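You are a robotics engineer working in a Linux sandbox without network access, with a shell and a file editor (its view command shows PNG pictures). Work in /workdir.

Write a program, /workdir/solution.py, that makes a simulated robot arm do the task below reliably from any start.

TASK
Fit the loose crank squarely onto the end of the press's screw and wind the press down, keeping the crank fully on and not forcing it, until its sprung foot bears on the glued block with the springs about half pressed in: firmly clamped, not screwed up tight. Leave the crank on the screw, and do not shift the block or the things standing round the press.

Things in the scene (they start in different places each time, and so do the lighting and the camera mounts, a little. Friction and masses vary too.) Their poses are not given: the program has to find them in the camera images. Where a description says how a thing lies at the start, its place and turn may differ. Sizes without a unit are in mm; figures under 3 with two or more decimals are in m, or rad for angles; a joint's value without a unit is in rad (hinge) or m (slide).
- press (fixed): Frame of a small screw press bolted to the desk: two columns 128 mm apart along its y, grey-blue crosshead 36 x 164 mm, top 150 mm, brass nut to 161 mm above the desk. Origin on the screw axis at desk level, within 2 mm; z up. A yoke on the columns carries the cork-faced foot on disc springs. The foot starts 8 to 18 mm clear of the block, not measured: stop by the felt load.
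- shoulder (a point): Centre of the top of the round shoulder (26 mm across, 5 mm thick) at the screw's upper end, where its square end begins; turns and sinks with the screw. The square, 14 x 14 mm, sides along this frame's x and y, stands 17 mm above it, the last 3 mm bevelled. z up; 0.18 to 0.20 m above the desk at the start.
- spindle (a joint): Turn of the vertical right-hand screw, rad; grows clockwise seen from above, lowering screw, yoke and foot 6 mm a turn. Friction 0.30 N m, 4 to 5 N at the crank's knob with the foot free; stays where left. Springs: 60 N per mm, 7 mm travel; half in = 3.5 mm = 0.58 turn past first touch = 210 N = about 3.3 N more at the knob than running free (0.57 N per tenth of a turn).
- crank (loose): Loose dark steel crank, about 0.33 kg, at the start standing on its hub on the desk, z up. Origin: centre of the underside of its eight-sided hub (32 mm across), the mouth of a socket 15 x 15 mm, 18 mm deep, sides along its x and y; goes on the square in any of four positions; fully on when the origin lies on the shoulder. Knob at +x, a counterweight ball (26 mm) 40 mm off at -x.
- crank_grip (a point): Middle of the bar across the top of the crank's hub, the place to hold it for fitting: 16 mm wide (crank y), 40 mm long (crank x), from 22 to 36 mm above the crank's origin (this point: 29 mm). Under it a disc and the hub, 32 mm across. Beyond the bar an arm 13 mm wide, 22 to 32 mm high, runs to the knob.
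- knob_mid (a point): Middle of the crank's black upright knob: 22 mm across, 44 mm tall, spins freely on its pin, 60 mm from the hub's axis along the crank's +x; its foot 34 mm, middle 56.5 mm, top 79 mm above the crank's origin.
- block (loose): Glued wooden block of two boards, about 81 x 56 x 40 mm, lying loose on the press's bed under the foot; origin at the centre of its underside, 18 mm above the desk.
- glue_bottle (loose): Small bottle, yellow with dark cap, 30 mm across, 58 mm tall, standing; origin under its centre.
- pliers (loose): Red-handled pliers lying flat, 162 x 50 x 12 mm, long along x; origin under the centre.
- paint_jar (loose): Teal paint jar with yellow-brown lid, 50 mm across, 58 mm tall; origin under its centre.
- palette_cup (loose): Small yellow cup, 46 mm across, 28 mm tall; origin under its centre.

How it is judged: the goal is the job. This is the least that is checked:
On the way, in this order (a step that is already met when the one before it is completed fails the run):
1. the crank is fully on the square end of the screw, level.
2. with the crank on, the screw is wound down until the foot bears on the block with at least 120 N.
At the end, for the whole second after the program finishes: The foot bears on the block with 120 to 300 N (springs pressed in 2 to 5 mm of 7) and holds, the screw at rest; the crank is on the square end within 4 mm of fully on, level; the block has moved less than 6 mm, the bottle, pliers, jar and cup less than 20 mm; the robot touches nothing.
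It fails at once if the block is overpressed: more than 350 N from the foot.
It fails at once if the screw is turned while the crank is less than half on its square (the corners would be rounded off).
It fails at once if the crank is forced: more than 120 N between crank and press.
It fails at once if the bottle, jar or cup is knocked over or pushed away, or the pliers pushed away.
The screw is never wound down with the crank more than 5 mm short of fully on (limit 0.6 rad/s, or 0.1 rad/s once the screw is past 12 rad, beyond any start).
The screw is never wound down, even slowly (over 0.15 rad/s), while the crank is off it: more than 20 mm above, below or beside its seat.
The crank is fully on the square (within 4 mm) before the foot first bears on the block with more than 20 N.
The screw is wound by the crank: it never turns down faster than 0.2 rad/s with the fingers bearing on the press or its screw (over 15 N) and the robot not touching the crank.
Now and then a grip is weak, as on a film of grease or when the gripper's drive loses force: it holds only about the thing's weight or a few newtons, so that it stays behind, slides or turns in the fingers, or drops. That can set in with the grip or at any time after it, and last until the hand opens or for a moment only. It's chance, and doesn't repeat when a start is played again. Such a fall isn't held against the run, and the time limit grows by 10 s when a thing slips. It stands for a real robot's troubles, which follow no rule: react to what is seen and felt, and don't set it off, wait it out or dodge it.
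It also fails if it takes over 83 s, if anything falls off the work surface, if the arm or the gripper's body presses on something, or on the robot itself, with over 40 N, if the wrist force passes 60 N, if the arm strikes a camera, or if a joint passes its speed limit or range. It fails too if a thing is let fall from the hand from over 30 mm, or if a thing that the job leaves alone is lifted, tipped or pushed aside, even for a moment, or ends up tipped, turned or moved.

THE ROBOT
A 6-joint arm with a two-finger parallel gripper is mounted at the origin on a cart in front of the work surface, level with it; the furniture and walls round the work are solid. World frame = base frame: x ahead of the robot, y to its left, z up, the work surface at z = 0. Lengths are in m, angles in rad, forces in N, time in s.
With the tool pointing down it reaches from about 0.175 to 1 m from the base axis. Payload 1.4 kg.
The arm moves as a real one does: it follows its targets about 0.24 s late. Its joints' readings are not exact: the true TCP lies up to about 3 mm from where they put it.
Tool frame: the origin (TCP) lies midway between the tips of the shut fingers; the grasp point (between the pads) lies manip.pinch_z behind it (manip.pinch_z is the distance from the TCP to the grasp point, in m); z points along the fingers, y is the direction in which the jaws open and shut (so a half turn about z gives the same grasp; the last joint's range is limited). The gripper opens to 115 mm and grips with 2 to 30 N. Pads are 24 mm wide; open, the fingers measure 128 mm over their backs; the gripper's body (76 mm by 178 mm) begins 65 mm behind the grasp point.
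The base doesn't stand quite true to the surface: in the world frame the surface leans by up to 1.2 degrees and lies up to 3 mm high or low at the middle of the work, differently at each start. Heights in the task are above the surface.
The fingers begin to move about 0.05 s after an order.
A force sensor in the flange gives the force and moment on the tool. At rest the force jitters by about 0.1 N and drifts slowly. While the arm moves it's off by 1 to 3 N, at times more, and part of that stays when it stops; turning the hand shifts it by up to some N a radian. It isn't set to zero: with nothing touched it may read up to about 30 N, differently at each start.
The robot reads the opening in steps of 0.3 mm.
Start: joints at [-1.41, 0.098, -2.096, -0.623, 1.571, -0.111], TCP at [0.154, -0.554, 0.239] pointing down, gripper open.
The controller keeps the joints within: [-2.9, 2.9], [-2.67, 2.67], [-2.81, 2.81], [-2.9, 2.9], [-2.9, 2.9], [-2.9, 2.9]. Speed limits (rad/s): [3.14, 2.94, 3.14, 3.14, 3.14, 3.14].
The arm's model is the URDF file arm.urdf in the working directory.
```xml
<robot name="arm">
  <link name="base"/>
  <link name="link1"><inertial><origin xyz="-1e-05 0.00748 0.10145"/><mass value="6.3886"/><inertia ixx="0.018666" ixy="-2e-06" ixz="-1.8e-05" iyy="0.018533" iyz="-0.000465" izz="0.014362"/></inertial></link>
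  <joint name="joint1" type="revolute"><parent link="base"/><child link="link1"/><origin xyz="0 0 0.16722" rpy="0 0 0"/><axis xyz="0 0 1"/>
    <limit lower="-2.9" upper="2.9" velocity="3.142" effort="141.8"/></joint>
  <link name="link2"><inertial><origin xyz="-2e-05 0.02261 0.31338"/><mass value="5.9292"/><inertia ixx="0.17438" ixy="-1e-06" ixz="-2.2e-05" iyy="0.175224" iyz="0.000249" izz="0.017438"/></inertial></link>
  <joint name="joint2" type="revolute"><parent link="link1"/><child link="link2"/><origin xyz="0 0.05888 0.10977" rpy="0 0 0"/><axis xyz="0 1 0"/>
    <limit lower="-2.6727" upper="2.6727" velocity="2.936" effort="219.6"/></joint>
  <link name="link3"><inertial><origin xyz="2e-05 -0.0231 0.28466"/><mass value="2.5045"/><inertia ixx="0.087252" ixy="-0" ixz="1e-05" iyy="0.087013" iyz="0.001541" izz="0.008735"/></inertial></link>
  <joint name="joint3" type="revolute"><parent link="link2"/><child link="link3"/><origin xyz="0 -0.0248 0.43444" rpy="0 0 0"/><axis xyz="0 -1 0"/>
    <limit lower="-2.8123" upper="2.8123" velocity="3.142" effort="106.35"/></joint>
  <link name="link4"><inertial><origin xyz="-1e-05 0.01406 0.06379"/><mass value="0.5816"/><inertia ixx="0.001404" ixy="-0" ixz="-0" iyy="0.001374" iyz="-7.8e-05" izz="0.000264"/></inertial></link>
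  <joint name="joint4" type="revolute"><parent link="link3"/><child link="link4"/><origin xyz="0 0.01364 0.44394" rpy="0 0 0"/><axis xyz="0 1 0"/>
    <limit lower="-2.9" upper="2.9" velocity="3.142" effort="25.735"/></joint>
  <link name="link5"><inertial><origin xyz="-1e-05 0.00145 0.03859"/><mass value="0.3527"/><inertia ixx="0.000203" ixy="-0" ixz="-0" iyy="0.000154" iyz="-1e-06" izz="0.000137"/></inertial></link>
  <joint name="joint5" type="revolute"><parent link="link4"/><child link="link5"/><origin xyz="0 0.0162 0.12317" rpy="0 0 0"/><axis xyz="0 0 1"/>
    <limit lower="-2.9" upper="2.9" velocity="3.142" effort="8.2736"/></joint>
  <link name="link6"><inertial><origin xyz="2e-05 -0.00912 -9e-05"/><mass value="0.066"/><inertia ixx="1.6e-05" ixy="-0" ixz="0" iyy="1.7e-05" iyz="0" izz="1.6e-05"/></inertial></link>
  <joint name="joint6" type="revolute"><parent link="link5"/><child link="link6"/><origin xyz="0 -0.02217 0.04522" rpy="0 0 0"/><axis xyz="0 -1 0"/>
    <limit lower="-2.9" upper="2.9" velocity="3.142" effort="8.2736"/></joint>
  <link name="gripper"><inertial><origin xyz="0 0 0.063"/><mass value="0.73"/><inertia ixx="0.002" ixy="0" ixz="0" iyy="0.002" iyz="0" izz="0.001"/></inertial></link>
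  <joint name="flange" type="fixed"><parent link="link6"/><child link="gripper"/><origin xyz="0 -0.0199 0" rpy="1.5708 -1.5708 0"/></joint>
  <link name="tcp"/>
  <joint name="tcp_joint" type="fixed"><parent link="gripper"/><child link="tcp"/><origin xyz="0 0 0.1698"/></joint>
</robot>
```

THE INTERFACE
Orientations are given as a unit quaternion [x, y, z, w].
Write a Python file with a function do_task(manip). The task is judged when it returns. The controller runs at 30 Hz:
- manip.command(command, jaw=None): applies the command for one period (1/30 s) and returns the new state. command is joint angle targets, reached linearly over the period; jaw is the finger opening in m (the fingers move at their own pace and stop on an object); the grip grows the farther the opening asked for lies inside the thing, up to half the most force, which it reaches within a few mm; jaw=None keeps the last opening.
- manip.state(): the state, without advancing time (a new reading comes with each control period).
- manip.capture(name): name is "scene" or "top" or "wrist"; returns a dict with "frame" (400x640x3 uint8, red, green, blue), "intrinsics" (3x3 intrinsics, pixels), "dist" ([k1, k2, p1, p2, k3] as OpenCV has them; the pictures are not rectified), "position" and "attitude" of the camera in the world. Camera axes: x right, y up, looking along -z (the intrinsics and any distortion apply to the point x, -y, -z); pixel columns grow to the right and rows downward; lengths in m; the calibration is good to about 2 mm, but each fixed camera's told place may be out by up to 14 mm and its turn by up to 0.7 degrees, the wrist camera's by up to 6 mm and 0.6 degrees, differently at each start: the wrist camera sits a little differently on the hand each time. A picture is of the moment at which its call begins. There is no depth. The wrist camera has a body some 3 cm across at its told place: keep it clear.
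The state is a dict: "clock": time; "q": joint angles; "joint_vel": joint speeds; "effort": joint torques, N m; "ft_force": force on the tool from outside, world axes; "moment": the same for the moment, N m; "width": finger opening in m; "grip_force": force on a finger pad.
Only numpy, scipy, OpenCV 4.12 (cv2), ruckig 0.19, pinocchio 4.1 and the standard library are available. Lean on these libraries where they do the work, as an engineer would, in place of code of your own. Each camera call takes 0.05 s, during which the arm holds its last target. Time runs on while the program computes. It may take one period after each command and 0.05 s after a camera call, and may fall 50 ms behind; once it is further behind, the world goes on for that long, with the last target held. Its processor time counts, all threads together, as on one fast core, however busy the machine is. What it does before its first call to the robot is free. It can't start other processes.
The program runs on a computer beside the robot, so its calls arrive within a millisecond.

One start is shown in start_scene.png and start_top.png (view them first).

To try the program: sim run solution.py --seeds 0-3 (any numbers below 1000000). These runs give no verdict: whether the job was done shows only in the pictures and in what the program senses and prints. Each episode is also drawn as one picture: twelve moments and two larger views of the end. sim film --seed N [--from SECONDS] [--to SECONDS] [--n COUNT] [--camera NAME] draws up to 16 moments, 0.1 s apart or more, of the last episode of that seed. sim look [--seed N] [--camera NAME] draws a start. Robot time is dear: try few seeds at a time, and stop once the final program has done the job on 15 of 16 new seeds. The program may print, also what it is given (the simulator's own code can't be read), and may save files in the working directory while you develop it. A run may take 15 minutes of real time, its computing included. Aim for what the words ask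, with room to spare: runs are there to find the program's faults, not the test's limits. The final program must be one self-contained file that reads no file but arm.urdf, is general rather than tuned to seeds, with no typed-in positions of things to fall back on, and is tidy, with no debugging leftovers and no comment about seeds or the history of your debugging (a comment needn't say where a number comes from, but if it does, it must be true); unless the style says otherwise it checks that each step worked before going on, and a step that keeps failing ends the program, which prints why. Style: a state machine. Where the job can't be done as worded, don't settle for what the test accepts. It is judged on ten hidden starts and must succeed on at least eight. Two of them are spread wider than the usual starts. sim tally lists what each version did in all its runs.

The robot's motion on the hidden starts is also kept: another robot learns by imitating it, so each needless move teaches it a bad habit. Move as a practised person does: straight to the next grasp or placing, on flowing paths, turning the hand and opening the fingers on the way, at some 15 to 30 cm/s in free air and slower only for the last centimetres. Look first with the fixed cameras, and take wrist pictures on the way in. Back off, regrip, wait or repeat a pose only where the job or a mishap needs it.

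View /workdir/start_scene.png

View /workdir/start_top.png

```bash
cd /workdir; ls -la; cat arm.urdf | head -50; sim --help; nproc; python -V
```

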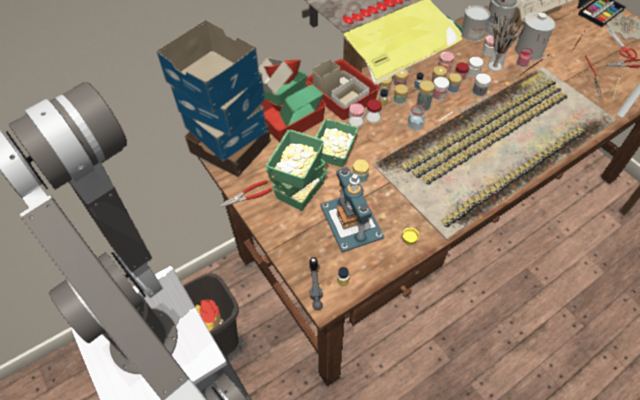

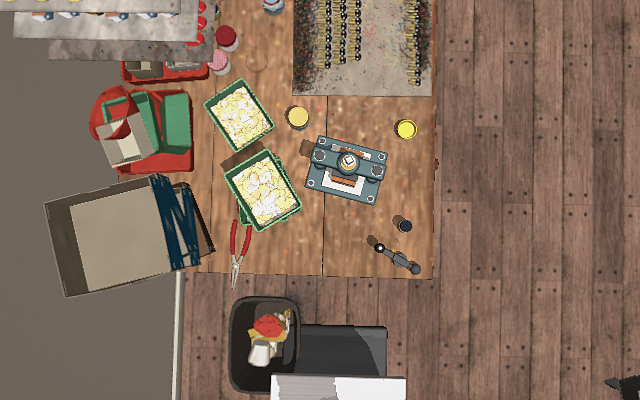

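```text
total 796
drwxr-xr-x  3 agent agent   4096 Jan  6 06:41 .
drwxr-xr-x 23 root  root    4096 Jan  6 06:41 ..
-rw-r--r--  1 agent agent   3050 Jan  1  1970 arm.urdf
drwxr-xr-x  2 agent agent   4096 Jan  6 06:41 pics
-rw-r--r--  1 agent agent 398544 Jan  1  1970 start_scene.png
-rw-r--r--  1 agent agent 396137 Jan  1  1970 start_top.png
<robot name="arm">
  <link name="base"/>
  <link name="link1"><inertial><origin xyz="-1e-05 0.00748 0.10145"/><mass value="6.3886"/><inertia ixx="0.018666" ixy="-2e-06" ixz="-1.8e-05" iyy="0.018533" iyz="-0.000465" izz="0.014362"/></inertial></link>
  <joint name="joint1" type="revolute"><parent link="base"/><child link="link1"/><origin xyz="0 0 0.16722" rpy="0 0 0"/><axis xyz="0 0 1"/>
    <limit lower="-2.9" upper="2.9" velocity="3.142" effort="141.8"/></joint>
  <link name="link2"><inertial><origin xyz="-2e-05 0.02261 0.31338"/><mass value="5.9292"/><inertia ixx="0.17438" ixy="-1e-06" ixz="-2.2e-05" iyy="0.175224" iyz="0.000249" izz="0.017438"/></inertial></link>
  <joint name="joint2" type="revolute"><parent link="link1"/><child link="link2"/><origin xyz="0 0.05888 0.10977" rpy="0 0 0"/><axis xyz="0 1 0"/>
    <limit lower="-2.6727" upper="2.6727" velocity="2.936" effort="219.6"/></joint>
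  <link name="link3"><inertial><origin xyz="2e-05 -0.0231 0.28466"/><mass value="2.5045"/><inertia ixx="0.087252" ixy="-0" ixz="1e-05" iyy="0.087013" iyz="0.001541" izz="0.008735"/></inertial></link>
  <joint name="joint3" type="revolute"><parent link="link2"/><child link="link3"/><origin xyz="0 -0.0248 0.43444" rpy="0 0 0"/><axis xyz="0 -1 0"/>
    <limit lower="-2.8123" upper="2.8123" velocity="3.142" effort="106.35"/></joint>
  <link name="link4"><inertial><origin xyz="-1e-05 0.01406 0.06379"/><mass value="0.5816"/><inertia ixx="0.001404" ixy="-0" ixz="-0" iyy="0.001374" iyz="-7.8e-05" izz="0.000264"/></inertial></link>
  <joint name="joint4" type="revolute"><parent link="link3"/><child link="link4"/><origin xyz="0 0.01364 0.44394" rpy="0 0 0"/><axis xyz="0 1 0"/>
    <limit lower="-2.9" upper="2.9" velocity="3.142" effort="25.735"/></joint>
  <link name="link5"><inertial><origin xyz="-1e-05 0.00145 0.03859"/><mass value="0.3527"/><inertia ixx="0.000203" ixy="-0" ixz="-0" iyy="0.000154" iyz="-1e-06" izz="0.000137"/></inertial></link>
  <joint name="joint5" type="revolute"><parent link="link4"/><child link="link5"/><origin xyz="0 0.0162 0.12317" rpy="0 0 0"/><axis xyz="0 0 1"/>
    <limit lower="-2.9" upper="2.9" velocity="3.142" effort="8.2736"/></joint>
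  <link name="link6"><inertial><origin xyz="2e-05 -0.00912 -9e-05"/><mass value="0.066"/><inertia ixx="1.6e-05" ixy="-0" ixz="0" iyy="1.7e-05" iyz="0" izz="1.6e-05"/></inertial></link>
  <joint name="joint6" type="revolute"><parent link="link5"/><child link="link6"/><origin xyz="0 -0.02217 0.04522" rpy="0 0 0"/><axis xyz="0 -1 0"/>
    <limit lower="-2.9" upper="2.9" velocity="3.142" effort="8.2736"/></joint>
  <link name="gripper"><inertial><origin xyz="0 0 0.063"/><mass value="0.73"/><inertia ixx="0.002" ixy="0" ixz="0" iyy="0.002" iyz="0" izz="0.001"/></inertial></link>
  <joint name="flange" type="fixed"><parent link="link6"/><child link="gripper"/><origin xyz="0 -0.0199 0" rpy="1.5708 -1.5708 0"/></joint>
  <link name="tcp"/>
  <joint name="tcp_joint" type="fixed"><parent link="gripper"/><child link="tcp"/><origin xyz="0 0 0.1698"/></joint>
</robot>usage: sim [-h] {run,look,film,tally} ...

positional arguments:
  {run,look,film,tally}

options:
  -h, --help            show this help message and exit
4
Python 3.13.15
```

```bash
cd /workdir; sim run --help; sim look --help; sim film --help; sim tally; ls pics; python -c "import matplotlib; print(matplotlib.__version__)"; pip list 2>/dev/null
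```

```bash
cd /workdir; for s in 1 2 3 4 5 6; do sim look --seed $s --camera top; done; sim look --seed 1 --camera wrist; ls pics
```

```text
usage: sim run [-h] [--seeds SEEDS] [--film] program

positional arguments:
  program

options:
  -h, --help     show this help message and exit
  --seeds SEEDS
  --film
usage: sim look [-h] [--seed SEED] [--camera CAMERA]

options:
  -h, --help       show this help message and exit
  --seed SEED
  --camera CAMERA
usage: sim film [-h] [--seed SEED] [--from START] [--to STOP] [--n N]
                [--camera CAMERA]

options:
  -h, --help       show this help message and exit
  --seed SEED
  --from START
  --to STOP
  --n N
  --camera CAMERA
no runs yet
Traceback (most recent call last):
  File "<string>", line 1, in <module>
    import matplotlib; print(matplotlib.__version__)
    ^^^^^^^^^^^^^^^^^
ModuleNotFoundError: No module named 'matplotlib'
```

```text
picture: /workdir/pics/look_1.png
picture: /workdir/pics/look_2.png
picture: /workdir/pics/look_3.png
picture: /workdir/pics/look_4.png
picture: /workdir/pics/look_5.png
picture: /workdir/pics/look_6.png
picture: /workdir/pics/look_7.png
look_1.png
look_2.png
look_3.png
look_4.png
look_5.png
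look_6.png
look_7.png
```

```bash
cd /workdir; python -c "
import cv2,numpy as np
ims=[cv2.imread(f'pics/look_{i}.png') for i in range(1,8)]
print([i.shape for i in ims])
cv2.imwrite('/tmp/m.png',np.vstack([np.hstack(ims[i:i+2]) for i in (0,2,4)]))"
```

View /tmp/m.png

View /workdir/pics/look_7.png

```text
[(400, 640, 3), (400, 640, 3), (400, 640, 3), (400, 640, 3), (400, 640, 3), (400, 640, 3), (400, 640, 3)]
```

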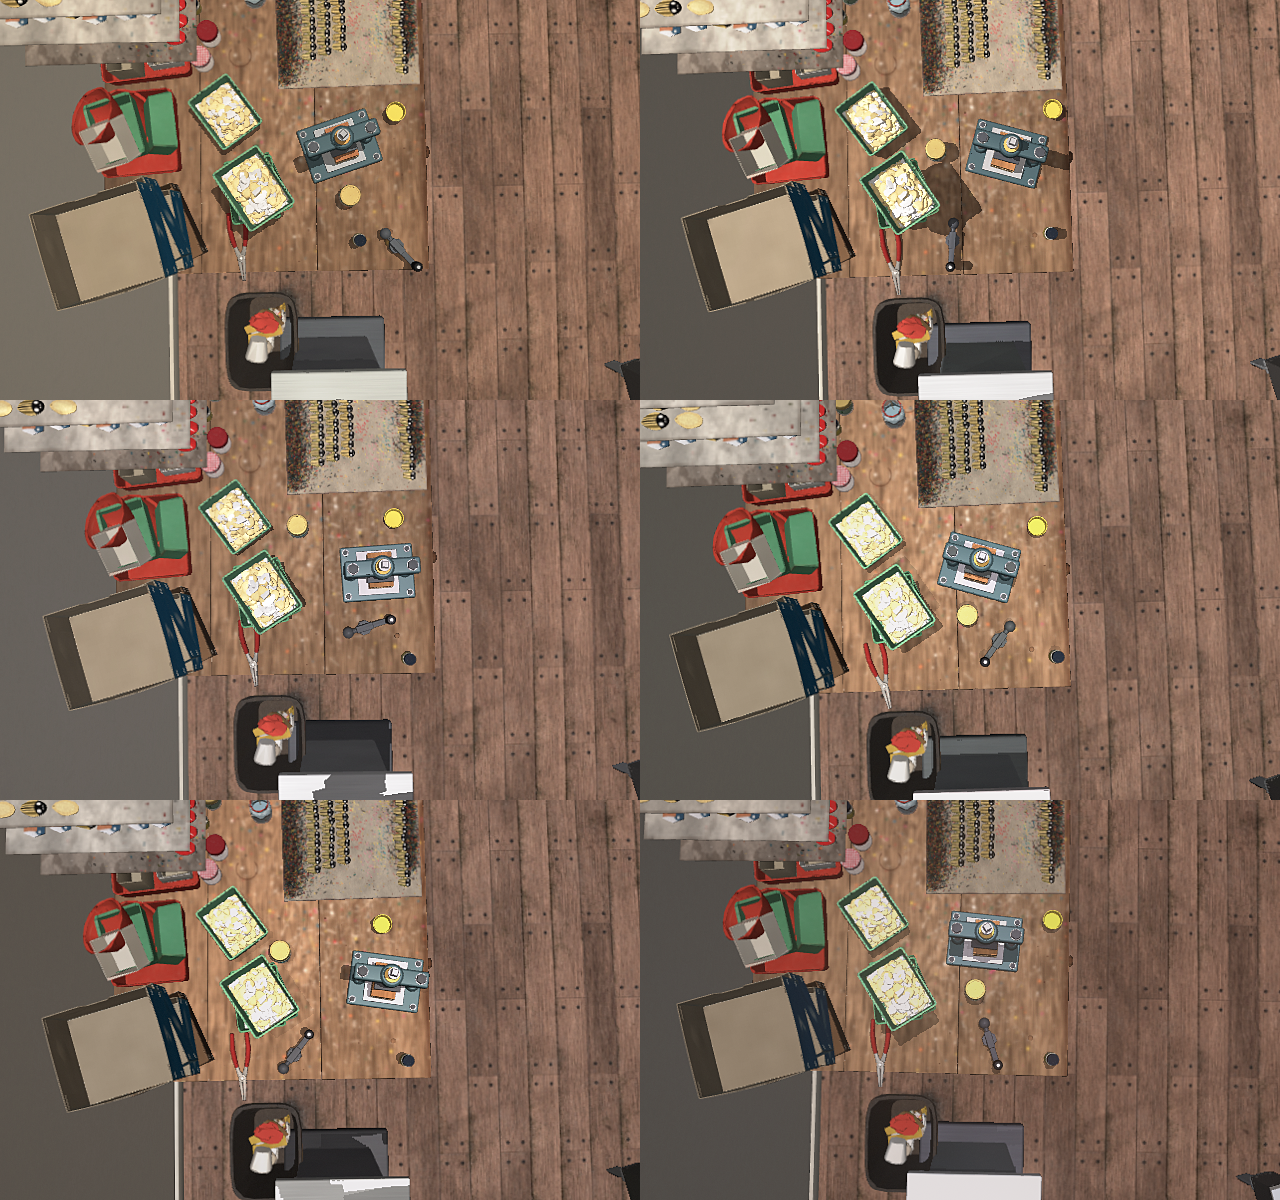

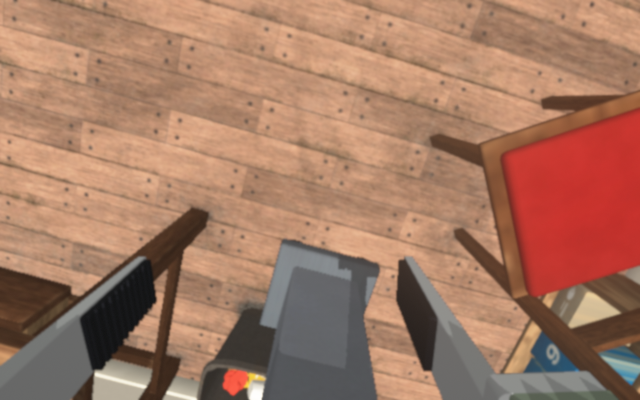

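```bash
cd /workdir; mkdir -p dev data; cat > dev/p0.py <<'E'
import numpy as np, pickle, time
def do_task(manip):
    np.set_printoptions(precision=4,suppress=True)
    print([a for a in dir(manip) if not a.startswith('_')], manip.pinch_z)
    s=manip.state(); print(s)
    d={}
    for n in ('scene','top','wrist'):
        c=manip.capture(n); d[n]=c
        print(n,{k:v for k,v in c.items() if k!='frame'}, manip.state()['clock'])
    d['s']=s
    pickle.dump(d,open('data/p0_%d.pkl'%int(time.time()*10%1e7),'wb'))
E
sim run dev/p0.py --seeds 0-1; ls data pics
```

```text
seed 0: ran (1.45 s)
  peaks (forces smoothed over 0.04 s; joint_speed as a share of its limit): {'wrist_N': 0.02, 'joint_speed': 0.0}
  printed:
    ['Unreachable', 'capture', 'command', 'pinch_z', 'state'] 0.0115
    {'clock': 0.0, 'q': array([-1.4104,  0.0986, -2.0972, -0.6224,  1.5708, -0.1114]), 'joint_vel': array([ 0.0002, -0.0002, -0.0006, -0.0014, -0.0005, -0.0002]), 'effort': array([ -0.0564, -17.2356,  14.1874,  -2.3283,  -0.01  ,   0.0179]), 'ft_force': array([  4.6497,   8.6329, -14.4408]), 'moment': array([ 0.2911, -0.02  ,  0.0825]), 'grip_force': 0.0, 'width': 0.115087}
    scene {'intrinsics': array([[509.0217,   0.    , 321.6683],
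           [  0.    , 509.0217, 195.6457],
           [  0.    ,   0.    ,   1.    ]]), 'dist': array([-0.0933,  0.    ,  0.    ,  0.    ,  0.    ]), 'position': array([ 0.1346, -0.6655,  1.2235]), 'attitude': array([ 0.3055, -0.0752, -0.278 ,  0.9076])} 0.05
    top {'intrinsics': array([[614.5539,   0.    , 322.5675],
           [  0.    , 614.5539, 199.482 ],
           [  0.    ,   0.    ,   1.    ]]), 'dist': array([-0.044,  0.   ,  0.   ,  0.   ,  0.   ]), 'position': array([0.512 , 0.0412, 1.4542]), 'attitude': array([-0.0223,  0.0151,  0.708 , -0.7057])} 0.1
    wrist {'intrinsics': array([[349.9524,   0.    , 319.753 ],
           [  0.    , 349.9524, 206.9808],
           [  0.    ,   0.    ,   1.    ]]), 'dist': array([-0.0364,  0.    ,  0.    ,  0.    ,  0.    ]), 'position': array([ 0.1587, -0.6344,  0.3873]), 'attitude': array([ 0.0197, -0.1442,  0.9803, -0.1335])} 0.15
seed 1: ran (1.45 s)
  peaks (forces smoothed over 0.04 s; joint_speed as a share of its limit): {'wrist_N': 0.01, 'joint_speed': 0.0}
  printed:
    ['Unreachable', 'capture', 'command', 'pinch_z', 'state'] 0.0115
    {'clock': 0.0, 'q': array([-1.4104,  0.0979, -2.0972, -0.6224,  1.5708, -0.1114]), 'joint_vel': array([-0.0001,  0.0002,  0.    ,  0.0002,  0.0007,  0.001 ]), 'effort': array([  0.3338, -20.9629,  14.129 ,  -2.3162,   0.0526,   0.0421]), 'ft_force': array([ 1.2017, -8.4466, -3.7296]), 'moment': array([ 0.0246, -0.0026,  0.0245]), 'grip_force': 0.0, 'width': 0.115087}
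    scene {'intrinsics': array([[509.0217,   0.    , 321.6683],
           [  0.    , 509.0217, 195.6457],
           [  0.    ,   0.    ,   1.    ]]), 'dist': array([-0.0933,  0.    ,  0.    ,  0.    ,  0.    ]), 'position': array([ 0.1741, -0.6298,  1.2307]), 'attitude': array([ 0.2994, -0.0802, -0.2717,  0.9111])} 0.05
    top {'intrinsics': array([[614.5539,   0.    , 322.5675],
           [  0.    , 614.5539, 199.482 ],
           [  0.    ,   0.    ,   1.    ]]), 'dist': array([-0.044,  0.   ,  0.   ,  0.   ,  0.   ]), 'position': array([0.5252, 0.0513, 1.4413]), 'attitude': array([-0.0037,  0.0054,  0.7138, -0.7003])} 0.1
    wrist {'intrinsics': array([[349.9524,   0.    , 319.753 ],
           [  0.    , 349.9524, 206.9808],
           [  0.    ,   0.    ,   1.    ]]), 'dist': array([-0.0364,  0.    ,  0.    ,  0.    ,  0.    ]), 'position': array([ 0.1587, -0.6343,  0.3878]), 'attitude': array([ 0.0197, -0.1439,  0.9803, -0.1335])} 0.15
2 run
data:
p0_2177330.pkl
p0_2177335.pkl

pics:
look_1.png
look_2.png
look_3.png
look_4.png
look_5.png
look_6.png
look_7.png
```

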